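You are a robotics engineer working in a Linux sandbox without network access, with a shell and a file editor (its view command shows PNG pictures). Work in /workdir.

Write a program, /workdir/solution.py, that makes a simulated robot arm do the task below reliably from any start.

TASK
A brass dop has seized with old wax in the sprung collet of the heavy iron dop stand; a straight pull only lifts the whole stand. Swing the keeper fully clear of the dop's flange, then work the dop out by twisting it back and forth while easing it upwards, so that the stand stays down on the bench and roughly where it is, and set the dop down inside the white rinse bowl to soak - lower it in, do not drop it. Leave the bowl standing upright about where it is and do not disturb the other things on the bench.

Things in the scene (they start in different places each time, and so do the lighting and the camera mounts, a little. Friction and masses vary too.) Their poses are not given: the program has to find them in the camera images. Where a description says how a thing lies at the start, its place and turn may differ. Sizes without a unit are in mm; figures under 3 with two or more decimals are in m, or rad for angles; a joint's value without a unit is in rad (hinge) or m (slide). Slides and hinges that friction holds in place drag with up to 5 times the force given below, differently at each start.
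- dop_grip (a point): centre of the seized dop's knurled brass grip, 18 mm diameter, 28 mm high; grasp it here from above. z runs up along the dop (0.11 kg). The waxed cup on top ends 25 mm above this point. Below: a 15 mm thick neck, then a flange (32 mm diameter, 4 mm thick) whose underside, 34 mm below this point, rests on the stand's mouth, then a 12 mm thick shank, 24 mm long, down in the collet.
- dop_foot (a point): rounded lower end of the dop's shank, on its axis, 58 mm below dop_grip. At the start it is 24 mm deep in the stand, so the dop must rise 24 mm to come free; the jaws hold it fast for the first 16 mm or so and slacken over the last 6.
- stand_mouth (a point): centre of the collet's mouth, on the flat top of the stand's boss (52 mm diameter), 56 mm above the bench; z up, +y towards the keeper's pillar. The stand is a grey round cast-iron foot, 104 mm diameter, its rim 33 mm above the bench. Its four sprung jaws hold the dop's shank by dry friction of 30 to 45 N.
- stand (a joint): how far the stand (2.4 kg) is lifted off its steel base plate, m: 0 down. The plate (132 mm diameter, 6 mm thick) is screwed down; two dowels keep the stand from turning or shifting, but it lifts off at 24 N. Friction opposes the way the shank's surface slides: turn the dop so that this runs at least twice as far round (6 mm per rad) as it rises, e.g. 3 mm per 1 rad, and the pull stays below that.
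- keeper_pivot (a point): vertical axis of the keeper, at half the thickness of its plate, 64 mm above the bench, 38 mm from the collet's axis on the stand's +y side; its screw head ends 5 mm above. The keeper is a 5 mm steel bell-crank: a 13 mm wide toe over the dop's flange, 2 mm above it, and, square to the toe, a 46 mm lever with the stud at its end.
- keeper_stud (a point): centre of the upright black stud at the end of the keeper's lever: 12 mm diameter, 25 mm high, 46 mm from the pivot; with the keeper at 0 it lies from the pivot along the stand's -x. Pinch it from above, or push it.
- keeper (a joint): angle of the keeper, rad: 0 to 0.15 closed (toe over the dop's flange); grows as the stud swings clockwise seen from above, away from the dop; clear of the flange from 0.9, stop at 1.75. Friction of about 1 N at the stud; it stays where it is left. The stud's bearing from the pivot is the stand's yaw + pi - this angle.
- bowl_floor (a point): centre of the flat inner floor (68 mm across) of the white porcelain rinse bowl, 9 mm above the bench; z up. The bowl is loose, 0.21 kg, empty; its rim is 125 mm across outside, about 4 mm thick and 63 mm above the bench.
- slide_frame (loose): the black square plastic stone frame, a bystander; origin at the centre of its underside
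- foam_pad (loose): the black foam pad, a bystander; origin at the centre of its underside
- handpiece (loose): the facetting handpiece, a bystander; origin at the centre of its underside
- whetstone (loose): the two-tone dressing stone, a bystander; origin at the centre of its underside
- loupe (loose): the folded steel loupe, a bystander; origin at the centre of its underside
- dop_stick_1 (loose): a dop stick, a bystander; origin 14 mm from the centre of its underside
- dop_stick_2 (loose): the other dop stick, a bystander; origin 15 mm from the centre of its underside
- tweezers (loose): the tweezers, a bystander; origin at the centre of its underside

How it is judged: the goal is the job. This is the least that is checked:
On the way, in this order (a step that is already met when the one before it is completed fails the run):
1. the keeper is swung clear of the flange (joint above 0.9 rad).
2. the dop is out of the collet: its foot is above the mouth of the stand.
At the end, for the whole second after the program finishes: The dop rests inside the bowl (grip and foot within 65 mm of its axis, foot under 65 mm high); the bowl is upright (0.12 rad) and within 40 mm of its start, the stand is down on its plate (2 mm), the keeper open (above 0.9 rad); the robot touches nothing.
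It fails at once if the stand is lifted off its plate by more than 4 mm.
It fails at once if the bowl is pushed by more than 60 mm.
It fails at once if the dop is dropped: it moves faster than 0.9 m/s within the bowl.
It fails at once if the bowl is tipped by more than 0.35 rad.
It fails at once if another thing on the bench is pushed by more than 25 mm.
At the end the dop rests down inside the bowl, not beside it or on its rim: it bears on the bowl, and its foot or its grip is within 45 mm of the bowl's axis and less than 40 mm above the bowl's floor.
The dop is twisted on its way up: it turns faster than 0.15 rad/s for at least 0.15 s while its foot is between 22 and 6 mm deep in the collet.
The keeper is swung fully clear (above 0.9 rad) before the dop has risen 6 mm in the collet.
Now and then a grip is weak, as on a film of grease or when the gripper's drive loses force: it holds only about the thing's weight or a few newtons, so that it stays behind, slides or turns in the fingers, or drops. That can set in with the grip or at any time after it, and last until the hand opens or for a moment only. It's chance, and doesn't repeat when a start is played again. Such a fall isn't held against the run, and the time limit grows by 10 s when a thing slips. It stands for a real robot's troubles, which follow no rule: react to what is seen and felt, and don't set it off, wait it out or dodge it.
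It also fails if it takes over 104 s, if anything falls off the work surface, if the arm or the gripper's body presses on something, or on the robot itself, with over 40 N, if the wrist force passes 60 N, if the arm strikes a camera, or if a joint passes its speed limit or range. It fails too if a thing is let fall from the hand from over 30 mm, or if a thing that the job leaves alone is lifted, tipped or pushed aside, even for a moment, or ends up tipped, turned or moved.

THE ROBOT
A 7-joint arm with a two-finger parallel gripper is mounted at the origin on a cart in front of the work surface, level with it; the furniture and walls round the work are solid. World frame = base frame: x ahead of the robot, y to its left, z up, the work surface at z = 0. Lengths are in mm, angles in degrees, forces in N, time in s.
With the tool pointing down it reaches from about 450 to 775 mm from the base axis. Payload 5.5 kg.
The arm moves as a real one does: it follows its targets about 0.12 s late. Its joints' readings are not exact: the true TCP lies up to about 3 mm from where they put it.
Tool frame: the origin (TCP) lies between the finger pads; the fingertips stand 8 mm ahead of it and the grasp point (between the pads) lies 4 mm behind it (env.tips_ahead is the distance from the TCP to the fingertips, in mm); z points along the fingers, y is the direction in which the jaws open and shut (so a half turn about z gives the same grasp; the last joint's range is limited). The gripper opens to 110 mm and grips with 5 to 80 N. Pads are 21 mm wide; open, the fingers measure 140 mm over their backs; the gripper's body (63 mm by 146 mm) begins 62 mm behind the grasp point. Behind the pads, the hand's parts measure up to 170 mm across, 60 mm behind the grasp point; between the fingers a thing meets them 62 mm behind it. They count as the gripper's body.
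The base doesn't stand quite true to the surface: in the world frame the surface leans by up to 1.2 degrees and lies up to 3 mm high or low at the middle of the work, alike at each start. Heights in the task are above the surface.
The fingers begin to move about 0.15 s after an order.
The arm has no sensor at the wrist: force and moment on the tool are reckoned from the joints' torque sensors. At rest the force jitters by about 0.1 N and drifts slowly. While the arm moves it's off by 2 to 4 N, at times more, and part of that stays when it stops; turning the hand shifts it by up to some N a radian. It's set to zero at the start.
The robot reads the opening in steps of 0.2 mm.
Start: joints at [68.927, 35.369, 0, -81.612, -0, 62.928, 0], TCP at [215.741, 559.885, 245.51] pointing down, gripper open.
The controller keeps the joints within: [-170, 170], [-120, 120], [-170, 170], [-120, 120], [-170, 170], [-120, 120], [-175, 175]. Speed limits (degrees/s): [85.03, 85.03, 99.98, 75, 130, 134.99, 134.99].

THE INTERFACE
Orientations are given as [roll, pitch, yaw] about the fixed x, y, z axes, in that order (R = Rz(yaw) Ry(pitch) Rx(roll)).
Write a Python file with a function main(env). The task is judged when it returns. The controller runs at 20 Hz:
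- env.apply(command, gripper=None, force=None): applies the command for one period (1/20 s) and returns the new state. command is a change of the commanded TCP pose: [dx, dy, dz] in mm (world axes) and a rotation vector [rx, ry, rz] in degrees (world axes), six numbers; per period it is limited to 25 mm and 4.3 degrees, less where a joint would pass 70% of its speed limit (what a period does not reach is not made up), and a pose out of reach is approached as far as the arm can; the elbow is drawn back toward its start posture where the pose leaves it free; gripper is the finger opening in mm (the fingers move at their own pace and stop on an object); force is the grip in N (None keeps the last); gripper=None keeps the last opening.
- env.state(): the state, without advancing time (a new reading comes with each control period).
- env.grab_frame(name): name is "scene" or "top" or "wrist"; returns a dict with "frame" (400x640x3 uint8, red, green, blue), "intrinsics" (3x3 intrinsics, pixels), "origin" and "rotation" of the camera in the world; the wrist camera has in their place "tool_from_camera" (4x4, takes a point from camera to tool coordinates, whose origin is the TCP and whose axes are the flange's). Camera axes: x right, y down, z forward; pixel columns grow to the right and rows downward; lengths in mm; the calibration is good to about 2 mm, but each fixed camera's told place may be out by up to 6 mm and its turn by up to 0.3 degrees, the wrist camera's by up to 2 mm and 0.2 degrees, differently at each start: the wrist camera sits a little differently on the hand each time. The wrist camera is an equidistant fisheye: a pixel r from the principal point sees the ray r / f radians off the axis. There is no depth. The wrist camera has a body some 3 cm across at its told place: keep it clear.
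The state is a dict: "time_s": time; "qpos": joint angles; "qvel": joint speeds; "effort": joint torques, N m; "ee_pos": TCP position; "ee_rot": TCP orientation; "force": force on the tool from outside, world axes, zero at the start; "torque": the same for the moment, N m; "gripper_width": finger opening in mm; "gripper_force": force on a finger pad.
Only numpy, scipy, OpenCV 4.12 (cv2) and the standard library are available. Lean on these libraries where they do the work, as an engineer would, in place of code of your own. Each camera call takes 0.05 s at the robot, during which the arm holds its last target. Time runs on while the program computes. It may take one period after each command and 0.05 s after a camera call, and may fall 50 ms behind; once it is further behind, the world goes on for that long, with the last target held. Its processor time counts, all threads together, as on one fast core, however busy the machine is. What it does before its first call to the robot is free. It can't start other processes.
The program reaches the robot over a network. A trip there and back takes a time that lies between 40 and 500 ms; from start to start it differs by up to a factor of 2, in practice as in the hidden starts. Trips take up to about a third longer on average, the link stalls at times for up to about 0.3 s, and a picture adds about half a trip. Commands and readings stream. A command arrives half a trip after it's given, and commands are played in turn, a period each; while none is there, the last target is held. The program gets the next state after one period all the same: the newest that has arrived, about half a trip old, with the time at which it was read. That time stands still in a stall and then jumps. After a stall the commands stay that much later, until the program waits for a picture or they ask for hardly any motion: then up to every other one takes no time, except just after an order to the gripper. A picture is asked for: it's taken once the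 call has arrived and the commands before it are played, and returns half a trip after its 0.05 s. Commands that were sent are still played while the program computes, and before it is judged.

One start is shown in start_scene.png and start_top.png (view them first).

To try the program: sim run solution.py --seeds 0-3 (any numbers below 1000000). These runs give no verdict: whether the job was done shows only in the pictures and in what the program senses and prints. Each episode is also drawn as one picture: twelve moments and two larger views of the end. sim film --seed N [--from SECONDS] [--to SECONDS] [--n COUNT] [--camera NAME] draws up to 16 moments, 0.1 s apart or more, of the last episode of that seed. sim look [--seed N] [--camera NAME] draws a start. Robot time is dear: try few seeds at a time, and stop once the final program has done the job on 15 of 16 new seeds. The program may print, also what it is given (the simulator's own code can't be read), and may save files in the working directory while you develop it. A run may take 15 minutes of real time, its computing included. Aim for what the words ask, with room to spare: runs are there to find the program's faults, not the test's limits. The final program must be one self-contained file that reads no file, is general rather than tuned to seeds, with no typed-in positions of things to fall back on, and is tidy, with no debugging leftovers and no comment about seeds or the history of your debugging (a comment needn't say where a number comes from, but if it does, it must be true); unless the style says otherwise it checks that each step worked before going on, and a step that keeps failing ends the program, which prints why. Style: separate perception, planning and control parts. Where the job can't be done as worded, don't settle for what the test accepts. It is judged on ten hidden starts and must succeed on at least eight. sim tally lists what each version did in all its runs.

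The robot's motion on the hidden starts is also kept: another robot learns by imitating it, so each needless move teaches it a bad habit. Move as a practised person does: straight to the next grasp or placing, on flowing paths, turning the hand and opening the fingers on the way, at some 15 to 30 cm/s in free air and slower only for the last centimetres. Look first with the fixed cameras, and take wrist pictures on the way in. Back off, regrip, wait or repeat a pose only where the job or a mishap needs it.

View /workdir/start_scene.png

View /workdir/start_top.png

```bash
cd /workdir; ls -la; sim --help; nproc; python3 -c "import cv2,scipy,numpy;print(cv2.__version__,scipy.__version__,numpy.__version__)"
```

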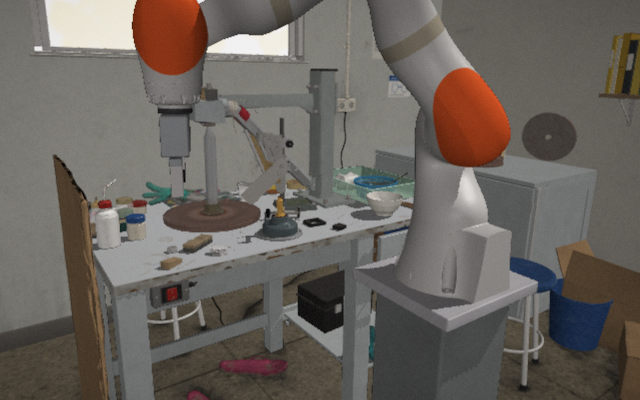

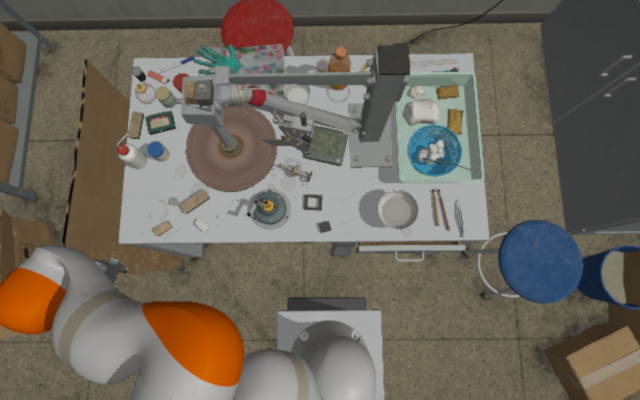

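```text
total 716
drwxr-xr-x  3 agent agent   4096 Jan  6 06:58 .
drwxr-xr-x 23 root  root    4096 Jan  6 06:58 ..
drwxr-xr-x  2 agent agent   4096 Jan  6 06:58 pics
-rw-r--r--  1 agent agent 394112 Jan  1  1970 start_scene.png
-rw-r--r--  1 agent agent 319525 Jan  1  1970 start_top.png
usage: sim [-h] {run,look,film,tally} ...

positional arguments:
  {run,look,film,tally}

options:
  -h, --help            show this help message and exit
4
4.12.0 1.16.1 2.3.5
```

```bash
cd /workdir; for c in run look film tally; do sim $c --help; done; ls pics; for s in 0 1 2 3 4 5; do sim look --seed $s; done; ls pics
```

```text
usage: sim run [-h] [--seeds SEEDS] [--film] program

positional arguments:
  program

options:
  -h, --help     show this help message and exit
  --seeds SEEDS
  --film
usage: sim look [-h] [--seed SEED] [--camera CAMERA]

options:
  -h, --help       show this help message and exit
  --seed SEED
  --camera CAMERA
usage: sim film [-h] [--seed SEED] [--from START] [--to STOP] [--n N]
                [--camera CAMERA]

options:
  -h, --help       show this help message and exit
  --seed SEED
  --from START
  --to STOP
  --n N
  --camera CAMERA
usage: sim tally [-h] [program]

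positional arguments:
  program

options:
  -h, --help  show this help message and exit
picture: /workdir/pics/look_1.png
picture: /workdir/pics/look_2.png
picture: /workdir/pics/look_3.png
picture: /workdir/pics/look_4.png
picture: /workdir/pics/look_5.png
picture: /workdir/pics/look_6.png
look_1.png
look_2.png
look_3.png
look_4.png
look_5.png
look_6.png
```

View /workdir/pics/look_1.png

```bash
cd /workdir; python3 -c "
import cv2
for i in range(1,7): print(cv2.imread(f'pics/look_{i}.png').shape)"
```

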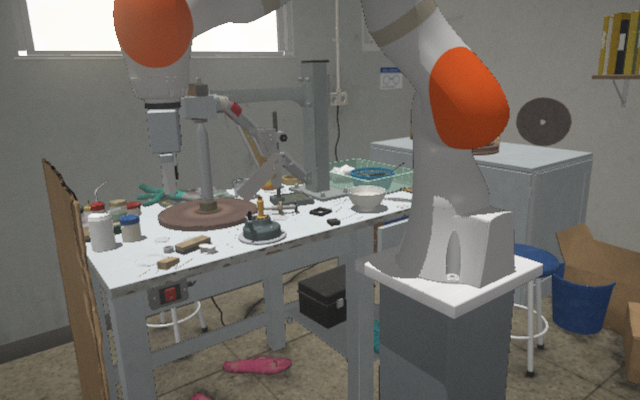

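```text
(400, 640, 3)
(400, 640, 3)
(400, 640, 3)
(400, 640, 3)
(400, 640, 3)
(400, 640, 3)
```

```bash
cd /workdir; mkdir -p d; for s in $(seq 0 23); do p=$(sim look --seed $s --camera top | awk '{print $2}'); cp $p d/looktop_$s.png; done
python3 -c "
import cv2,numpy as np
im=[cv2.resize(cv2.imread(f'd/looktop_{i}.png')[110:260,150:470],None,fx=2,fy=2,interpolation=cv2.INTER_CUBIC) for i in range(12)]
cv2.imwrite('d/m.png',np.vstack([np.hstack(im[i:i+3]) for i in range(0,12,3)]))"
cat > probe.py <<'E'
import numpy as np, pickle, time
def main(env):
    np.set_printoptions(precision=3,suppress=True)
    print(env.state(), env.tips_ahead, [a for a in dir(env) if a[0]!='_'])
    out={}
    for n in ['top','scene','wrist']:
        f=env.grab_frame(n); out[n]=f
        print(n,{k:v for k,v in f.items() if k!='frame'}, env.state()['time_s'])
    pickle.dump(out,open('/workdir/d/probe.pkl','wb'))
E
sim run probe.py --seeds 0
```

View /workdir/d/m.png

```text
seed 0: ran (1.97 s)
  peaks (forces smoothed over 0.04 s; joint_speed as a share of its limit): {'wrist_N': 0.02, 'joint_speed': 0.0}
  printed:
    {'time_s': 0.0, 'qpos': array([ 68.927,  35.369,   0.001, -81.612,  -0.   ,  62.927,   0.001]), 'qvel': array([-0.045, -0.008, -0.029,  0.022,  0.013,  0.08 ,  0.008]), 'effort': array([ -0.296, -60.035,  -0.633,  24.765,  -0.656,  -0.005,   0.023]), 'ee_pos': array([215.74 , 559.891, 245.513]), 'ee_rot': array([ 180.   ,    0.092, -111.074]), 'force': array([0., 0., 0.]), 'torque': array([-0.003, -0.002, -0.004]), 'gripper_force': 0.0, 'gripper_width': 110.594} 8.0 ['Unreachable', 'apply', 'grab_frame', 'state', 'tips_ahead']
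    top {'intrinsics': array([[428.74 ,   0.   , 314.731],
           [  0.   , 428.74 , 197.775],
           [  0.   ,   0.   ,   1.   ]]), 'origin': array([ 232.211,   46.03 , 1367.76 ]), 'rotation': array([-168.466,   -0.272,  -90.254])} 0.1667
    scene {'intrinsics': array([[467.855,   0.   , 325.147],
           [  0.   , 467.855, 192.029],
           [  0.   ,   0.   ,   1.   ]]), 'origin': array([-661.702,  832.1  ,  451.062]), 'rotation': array([-105.179,    1.18 , -126.701])} 0.3917
    wrist {'intrinsics': array([[309.707,   0.   , 321.987],
           [  0.   , 309.707, 194.52 ],
           [  0.   ,   0.   ,   1.   ]]), 'tool_from_camera': array([[   0.   ,    0.966,    0.258,  -65.225],
           [  -1.   ,   -0.   ,    0.   ,   19.017],
           [   0.   ,   -0.258,    0.966, -129.02 ],
           [   0.   ,    0.   ,    0.   ,    1.   ]])} 0.6167
1 run
```

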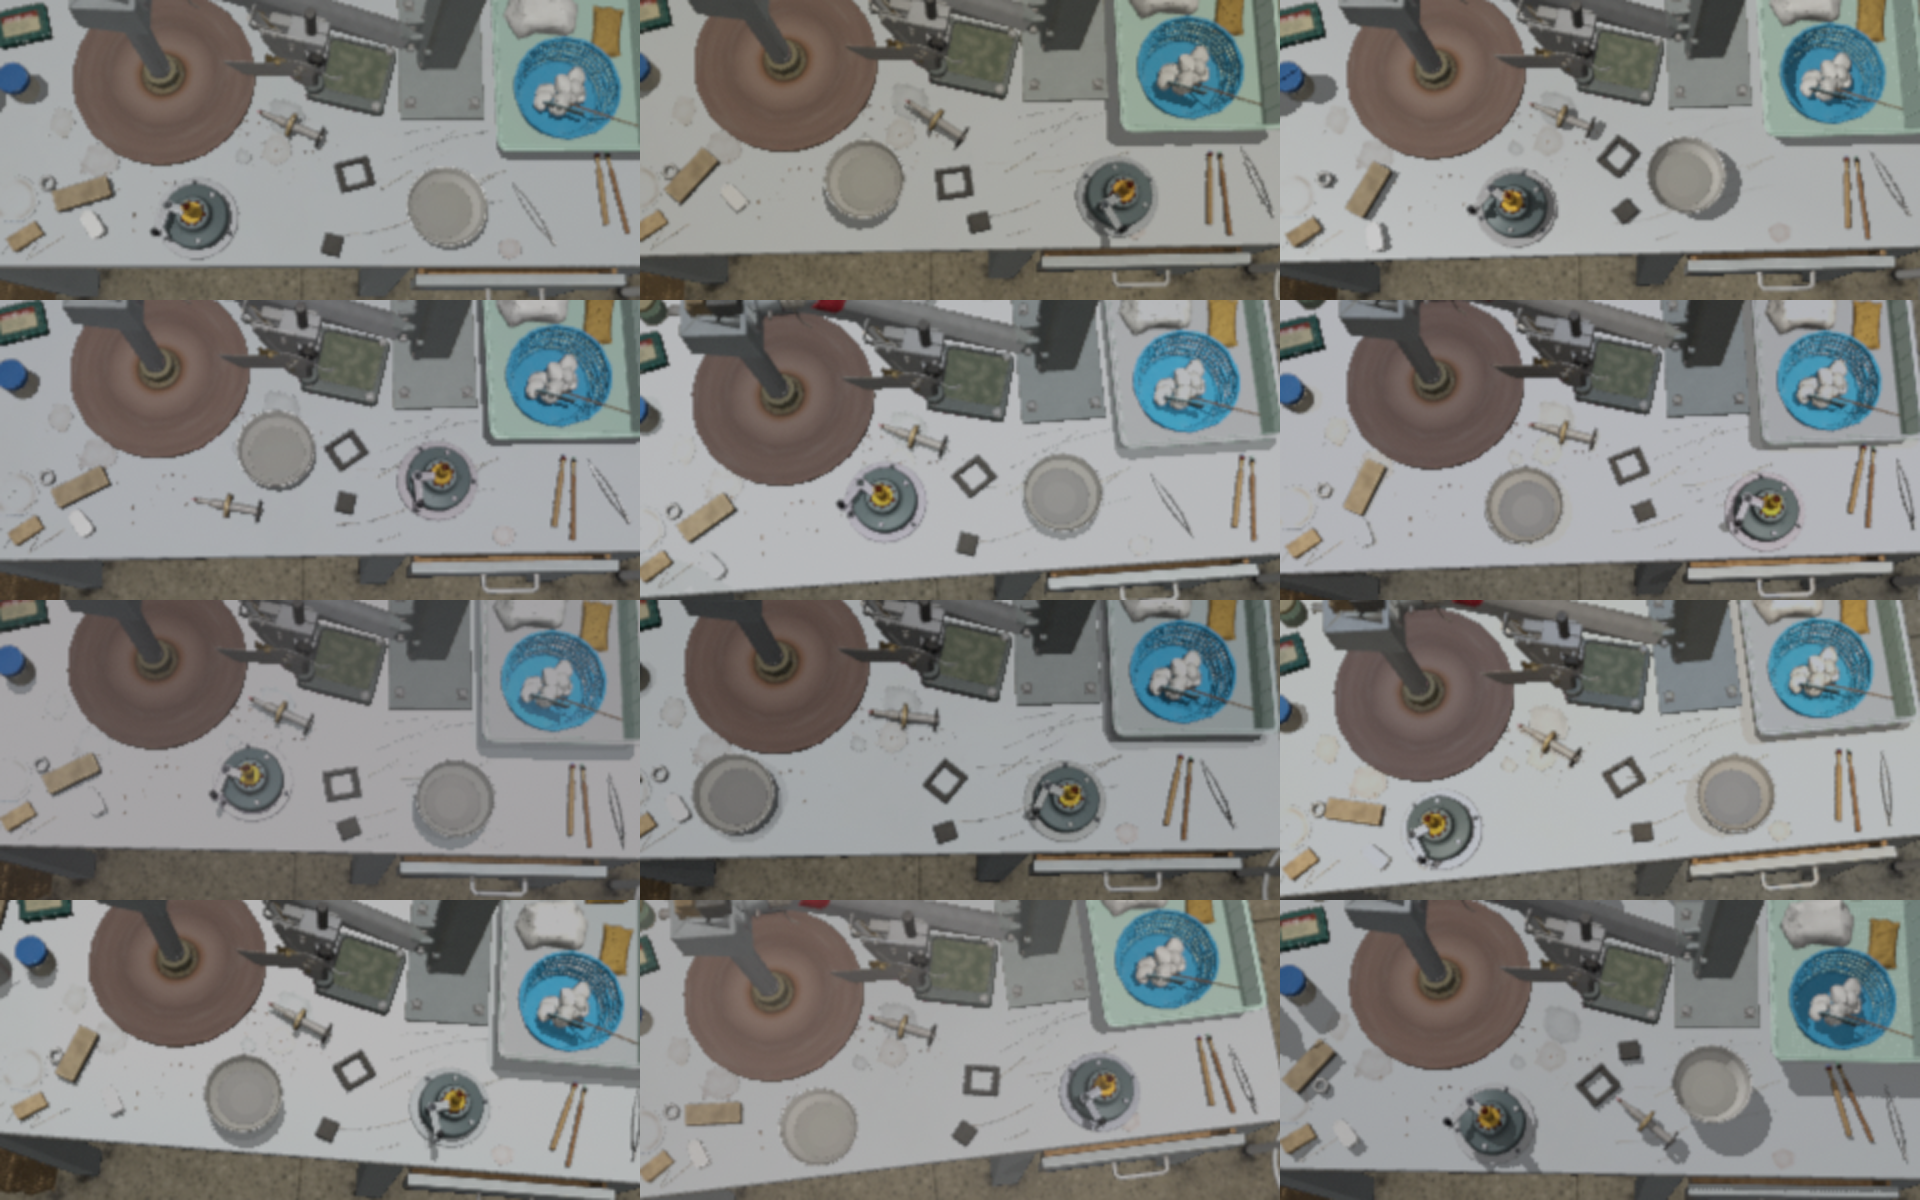

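```bash
cd /workdir; cat > probe.py <<'E'
import numpy as np, pickle, zlib
def main(env):
    out={n:env.grab_frame(n) for n in ['top','scene']}
    k=zlib.crc32(out['top']['origin'].tobytes())
    pickle.dump(out,open(f'/workdir/d/fix_{k}.pkl','wb')); print('KEY',k)
E
sim run probe.py --seeds 0-19 > d/log; grep -E "^seed|KEY" d/log | paste - - | while read a s r t u K k; do mv d/fix_$k.pkl d/fix${s%:}.pkl; echo $s $t; done
cat > rect.py <<'E'
import cv2,numpy as np,pickle
from scipy.spatial.transform import Rotation as Rot
def proj(f,P):
    R=Rot.from_euler('xyz',f['rotation'],degrees=True).as_matrix()
    c=(P-f['origin'])@R; K=f['intrinsics']
    return (c[...,:2]/c[...,2:])*K[0,0]+K[:2,2]
def rect(f,z):
    X,Y=np.meshgrid(np.arange(1000,380,-1.),np.arange(700,-550,-1.),indexing='ij')
    uv=proj(f,np.stack([X,Y,X*0+z],-1)).astype('f4')
    im=cv2.remap(f['frame'],uv[...,0],uv[...,1],cv2.INTER_CUBIC)[...,::-1].copy()
    for x in range(400,1000,100): cv2.line(im,(0,1000-x),(1250,1000-x),(0,0,255),1); cv2.putText(im,str(x),(0,1000-x),0,.5,(0,255,255))
    for y in range(-500,700,100): cv2.line(im,(700-y,0),(700-y,620),(0,0,255),1); cv2.putText(im,str(y),(700-y,15),0,.5,(0,255,255))
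    return im
if __name__=='__main__':
    d=pickle.load(open('d/fix0.pkl','rb'))
    s=cv2.resize(d['scene']['frame'][40:300,100:420,::-1],(1250,1015),interpolation=cv2.INTER_CUBIC)
    cv2.imwrite('d/m.png',np.vstack([rect(d['top'],0),s]))
E
python3 rect.py
```

View /workdir/d/m.png

```text
0: (1.75
1: (1.86
2: (1.87
3: (1.87
4: (1.72
5: (1.7
6: (1.69
7: (1.77
8: (1.78
9: (1.88
10: (1.68
11: (1.66
12: (1.67
13: (1.82
14: (1.69
15: (1.82
16: (1.82
17: (1.67
18: (1.8
19: (1.72
```

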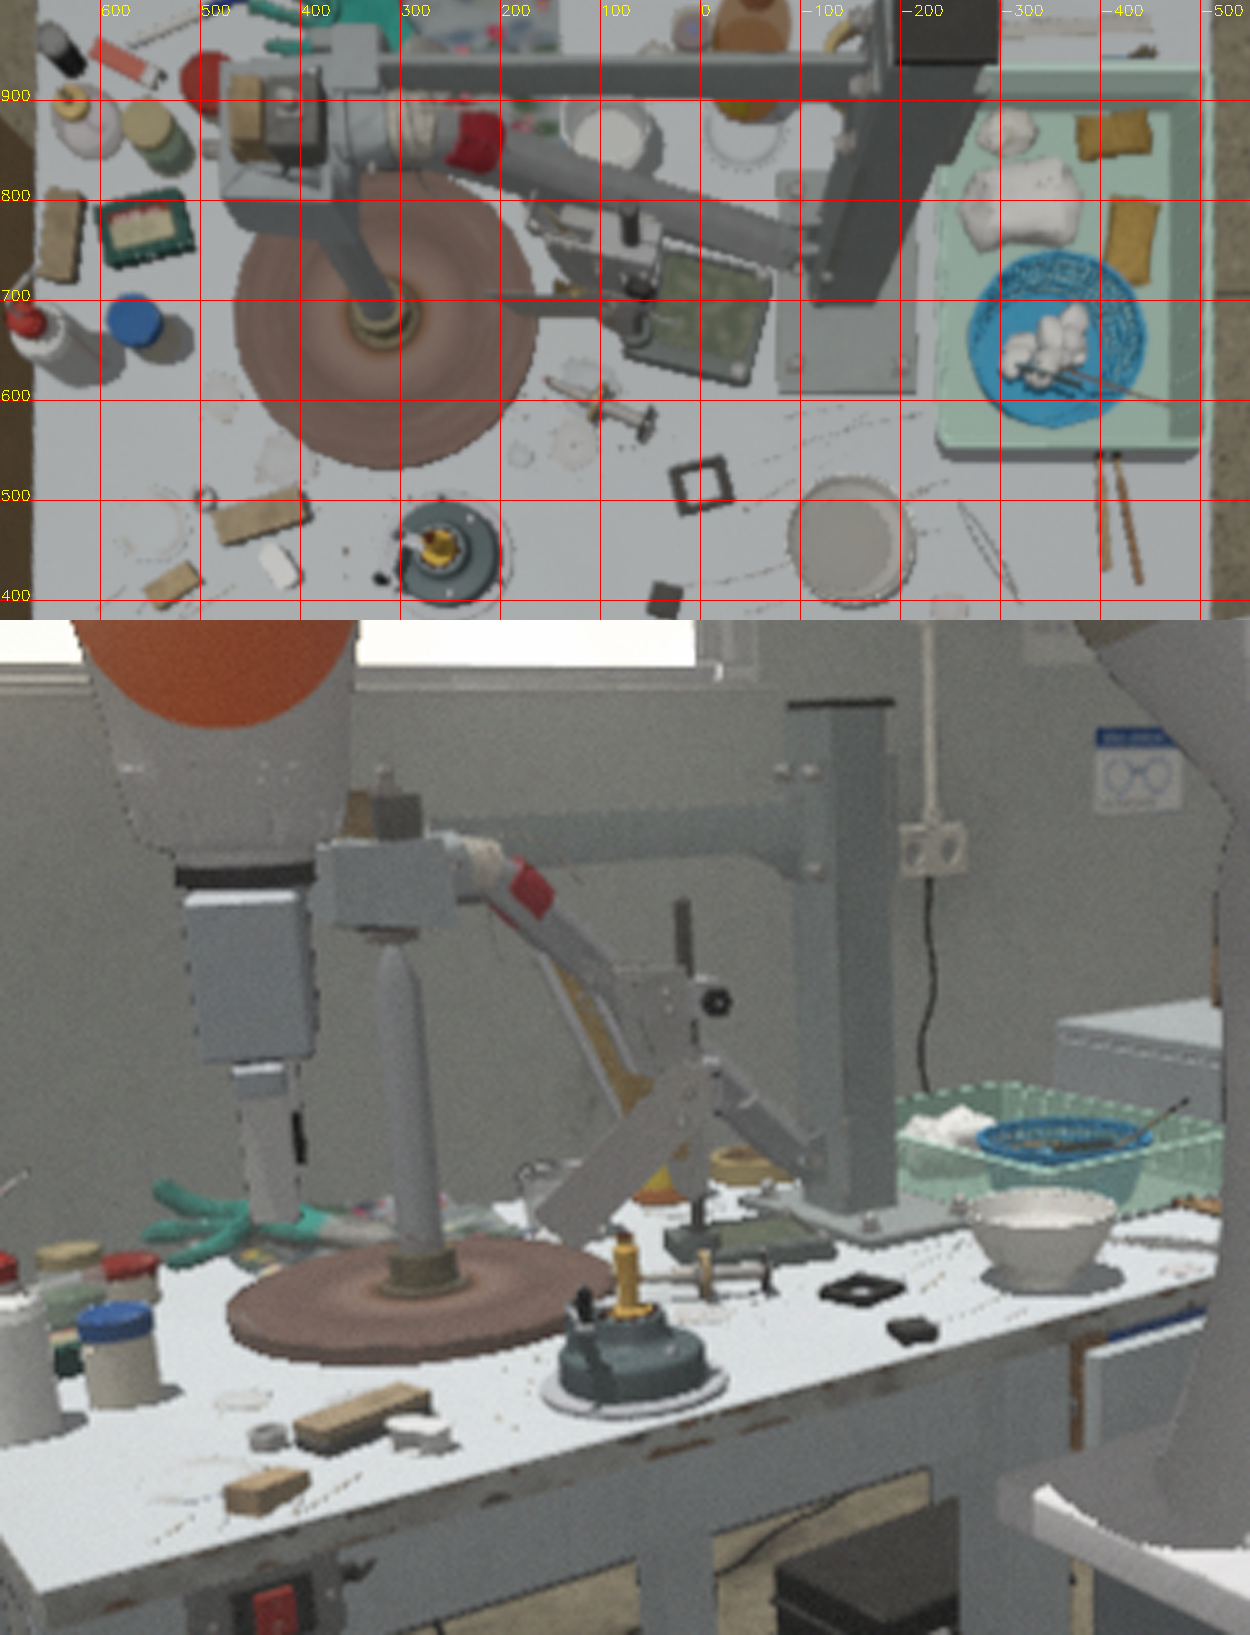

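```bash
cd /workdir; cat > top.py <<'E'
import cv2,numpy as np,pickle
from rect import proj
STEP=2.
XS=np.arange(280,780,STEP); YS=np.arange(-620,620,STEP)
def plan_view(f,z):
    X,Y=np.meshgrid(XS,YS,indexing='ij')
    uv=proj(f,np.stack([X,Y,X*0+z],-1)).astype('f4')
    return cv2.remap(f['frame'],uv[...,0],uv[...,1],cv2.INTER_LINEAR).astype('f4')
def ring(r0,r1):
    n=int(r1/STEP)+1; g=np.arange(-n,n+1)*STEP; r=np.hypot(*np.meshgrid(g,g))
    k=((r>=r0)&(r<=r1)).astype('f4'); return k/k.sum()
def brass(im):
    r,g,b=im[...,0],im[...,1],im[...,2]
    return np.clip((np.minimum(r,1.35*g)-b)/(r+20)-.35,0,.3)/.3
def best(s):
    i,j=np.unravel_index(np.argmax(s),s.shape); return np.array([XS[i],YS[j]]),s[i,j]
def second(s,p):
    X,Y=np.meshgrid(XS,YS,indexing='ij'); return (s*(np.hypot(X-p[0],Y-p[1])>40)).max()
def find_stand(f):
    im=plan_view(f,33); g=np.log(im.mean(2)+10)
    dark=cv2.filter2D(g,-1,ring(56,66))-cv2.filter2D(g,-1,ring(30,48))
    br=cv2.filter2D(brass(plan_view(f,75)),-1,ring(0,16))
    s=np.maximum(dark,0)*np.minimum(br,.3)/.3
    p,v=best(s); return p,v,second(s,p)
def find_bowl(f,stand):
    g=cv2.GaussianBlur(np.log(plan_view(f,62)+10),(0,0),.8)
    sat=g.max(2)-g.min(2); g=g.mean(2)
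    gx=cv2.Sobel(g,-1,0,1)/8; gy=cv2.Sobel(g,-1,1,0)/8
    s=np.zeros_like(g); n=40; P=40
    gx=np.pad(gx,P); gy=np.pad(gy,P);H,W=g.shape
    for a in np.arange(n)*2*np.pi/n:
        c,sn=np.cos(a),np.sin(a); e=0
        i,j=P+int(round(c*61.5/STEP)),P+int(round(sn*61.5/STEP))
        x,y=gx[i:i+H,j:j+W],gy[i:i+H,j:j+W]
        s+=np.clip(np.abs(x*c+y*sn)-np.abs(y*c-x*sn),-.015,.015)/.015/n
    pale=cv2.filter2D(((sat<.25)&(g>np.log(75))).astype('f4'),-1,ring(0,52))
    X,Y=np.meshgrid(XS,YS,indexing='ij')
    s=s*pale**2*(np.hypot(X-stand[0],Y-stand[1])>110)
    p,v=best(s); return p,v,second(s,p)
if __name__=='__main__':
  ims=[]
  for k in range(20):
    f=pickle.load(open(f'd/fix{k}.pkl','rb'))['top']
    s=find_stand(f); b=find_bowl(f,s[0]); print(k,s,b)
    for p,z,r in((s[0],33,52),(b[0],62,62.5)):
        X,Y=np.meshgrid(p[0]-np.arange(-95,95.),p[1]-np.arange(-95,95.),indexing='ij')
        uv=proj(f,np.stack([X,Y,X*0+z],-1)).astype('f4')
        im=cv2.remap(f['frame'],uv[...,0],uv[...,1],cv2.INTER_CUBIC)[...,::-1].copy()
        for a in np.arange(12)*np.pi/6: cv2.circle(im,(int(95+r*np.cos(a)),int(95+r*np.sin(a))),1,(0,0,255),-1)
        ims.append(im)
  cv2.imwrite('d/m.png',np.vstack([np.hstack(ims[i:i+8]) for i in range(0,40,8)]))
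E
python3 top.py
```

View /workdir/d/m.png

```text
0 (array([440., 246.]), np.float32(0.4870949), np.float32(0.11909199)) (array([ 440., -146.]), np.float32(0.97161263), np.float32(0.63483405))
1 (array([ 428., -206.]), np.float32(0.45117614), np.float32(0.15921974)) (array([452., 190.]), np.float32(0.97994065), np.float32(0.6445517))
2 (array([444., 172.]), np.float32(0.47348973), np.float32(0.11300278)) (array([482., -92.]), np.float32(0.95677197), np.float32(0.71689606))
3 (array([ 478., -146.]), np.float32(0.40431547), np.float32(0.12660217)) (array([514., 106.]), np.float32(0.9999996), np.float32(0.65141237))
4 (array([476., 152.]), np.float32(0.39729834), np.float32(0.113640785)) (array([ 456., -118.]), np.float32(0.9999996), np.float32(0.65355086))
5 (array([ 432., -220.]), np.float32(0.42783928), np.float32(0.12484788)) (array([446., 156.]), np.float32(0.9999996), np.float32(0.69270915))
6 (array([472., 142.]), np.float32(0.18534832), np.float32(0.0679713)) (array([ 430., -174.]), np.float32(0.9098388), np.float32(0.6502448))
7 (array([ 444., -144.]), np.float32(0.4035144), np.float32(0.14309168)) (array([442., 354.]), np.float32(0.9999996), np.float32(0.6607247))
8 (array([436., 290.]), np.float32(0.4344945), np.float32(0.11922169)) (array([ 444., -176.]), np.float32(0.9999996), np.float32(0.61539084))
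9 (array([ 458., -154.]), np.float32(0.4573488), np.float32(0.14409071)) (array([440., 172.]), np.float32(0.9659628), np.float32(0.7311438))
10 (array([ 438., -200.]), np.float32(0.3892436), np.float32(0.12186098)) (array([430., 250.]), np.float32(0.9999996), np.float32(0.6248609))
11 (array([422., 208.]), np.float32(0.4363947), np.float32(0.1504941)) (array([ 490., -128.]), np.float32(0.99555373), np.float32(0.7780542))
12 (array([ 440., -242.]), np.float32(0.50287676), np.float32(0.1184631)) (array([432., 190.]), np.float32(0.99751157), np.float32(0.69887614))
13 (array([ 438., -134.]), np.float32(0.320642), np.float32(0.07147811)) (array([480., 198.]), np.float32(0.96205264), np.float32(0.637759))
14 (array([474.,  66.]), np.float32(0.3825884), np.float32(0.115308754)) (array([ 446., -228.]), np.float32(0.9550646), np.float32(0.67339504))
15 (array([494., 164.]), np.float32(0.25748235), np.float32(0.073745355)) (array([ 440., -212.]), np.float32(0.9709515), np.float32(0.7248014))
16 (array([438., 254.]), np.float32(0.42251158), np.float32(0.14064169)) (array([ 474., -140.]), np.float32(0.986226), np.float32(0.66427857))
17 (array([448.,  96.]), np.float32(0.37533), np.float32(0.13510323)) (array([ 432., -126.]), np.float32(0.9877075), np.float32(0.6863838))
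18 (array([ 498., -140.]), np.float32(0.37566566), np.float32(0.11651936)) (array([440., 204.]), np.float32(0.97276515), np.float32(0.694528))
19 (array([438., 268.]), np.float32(0.33538252), np.float32(0.1295352)) (array([ 448., -124.]), np.float32(0.9999996), np.float32(0.657266))
```

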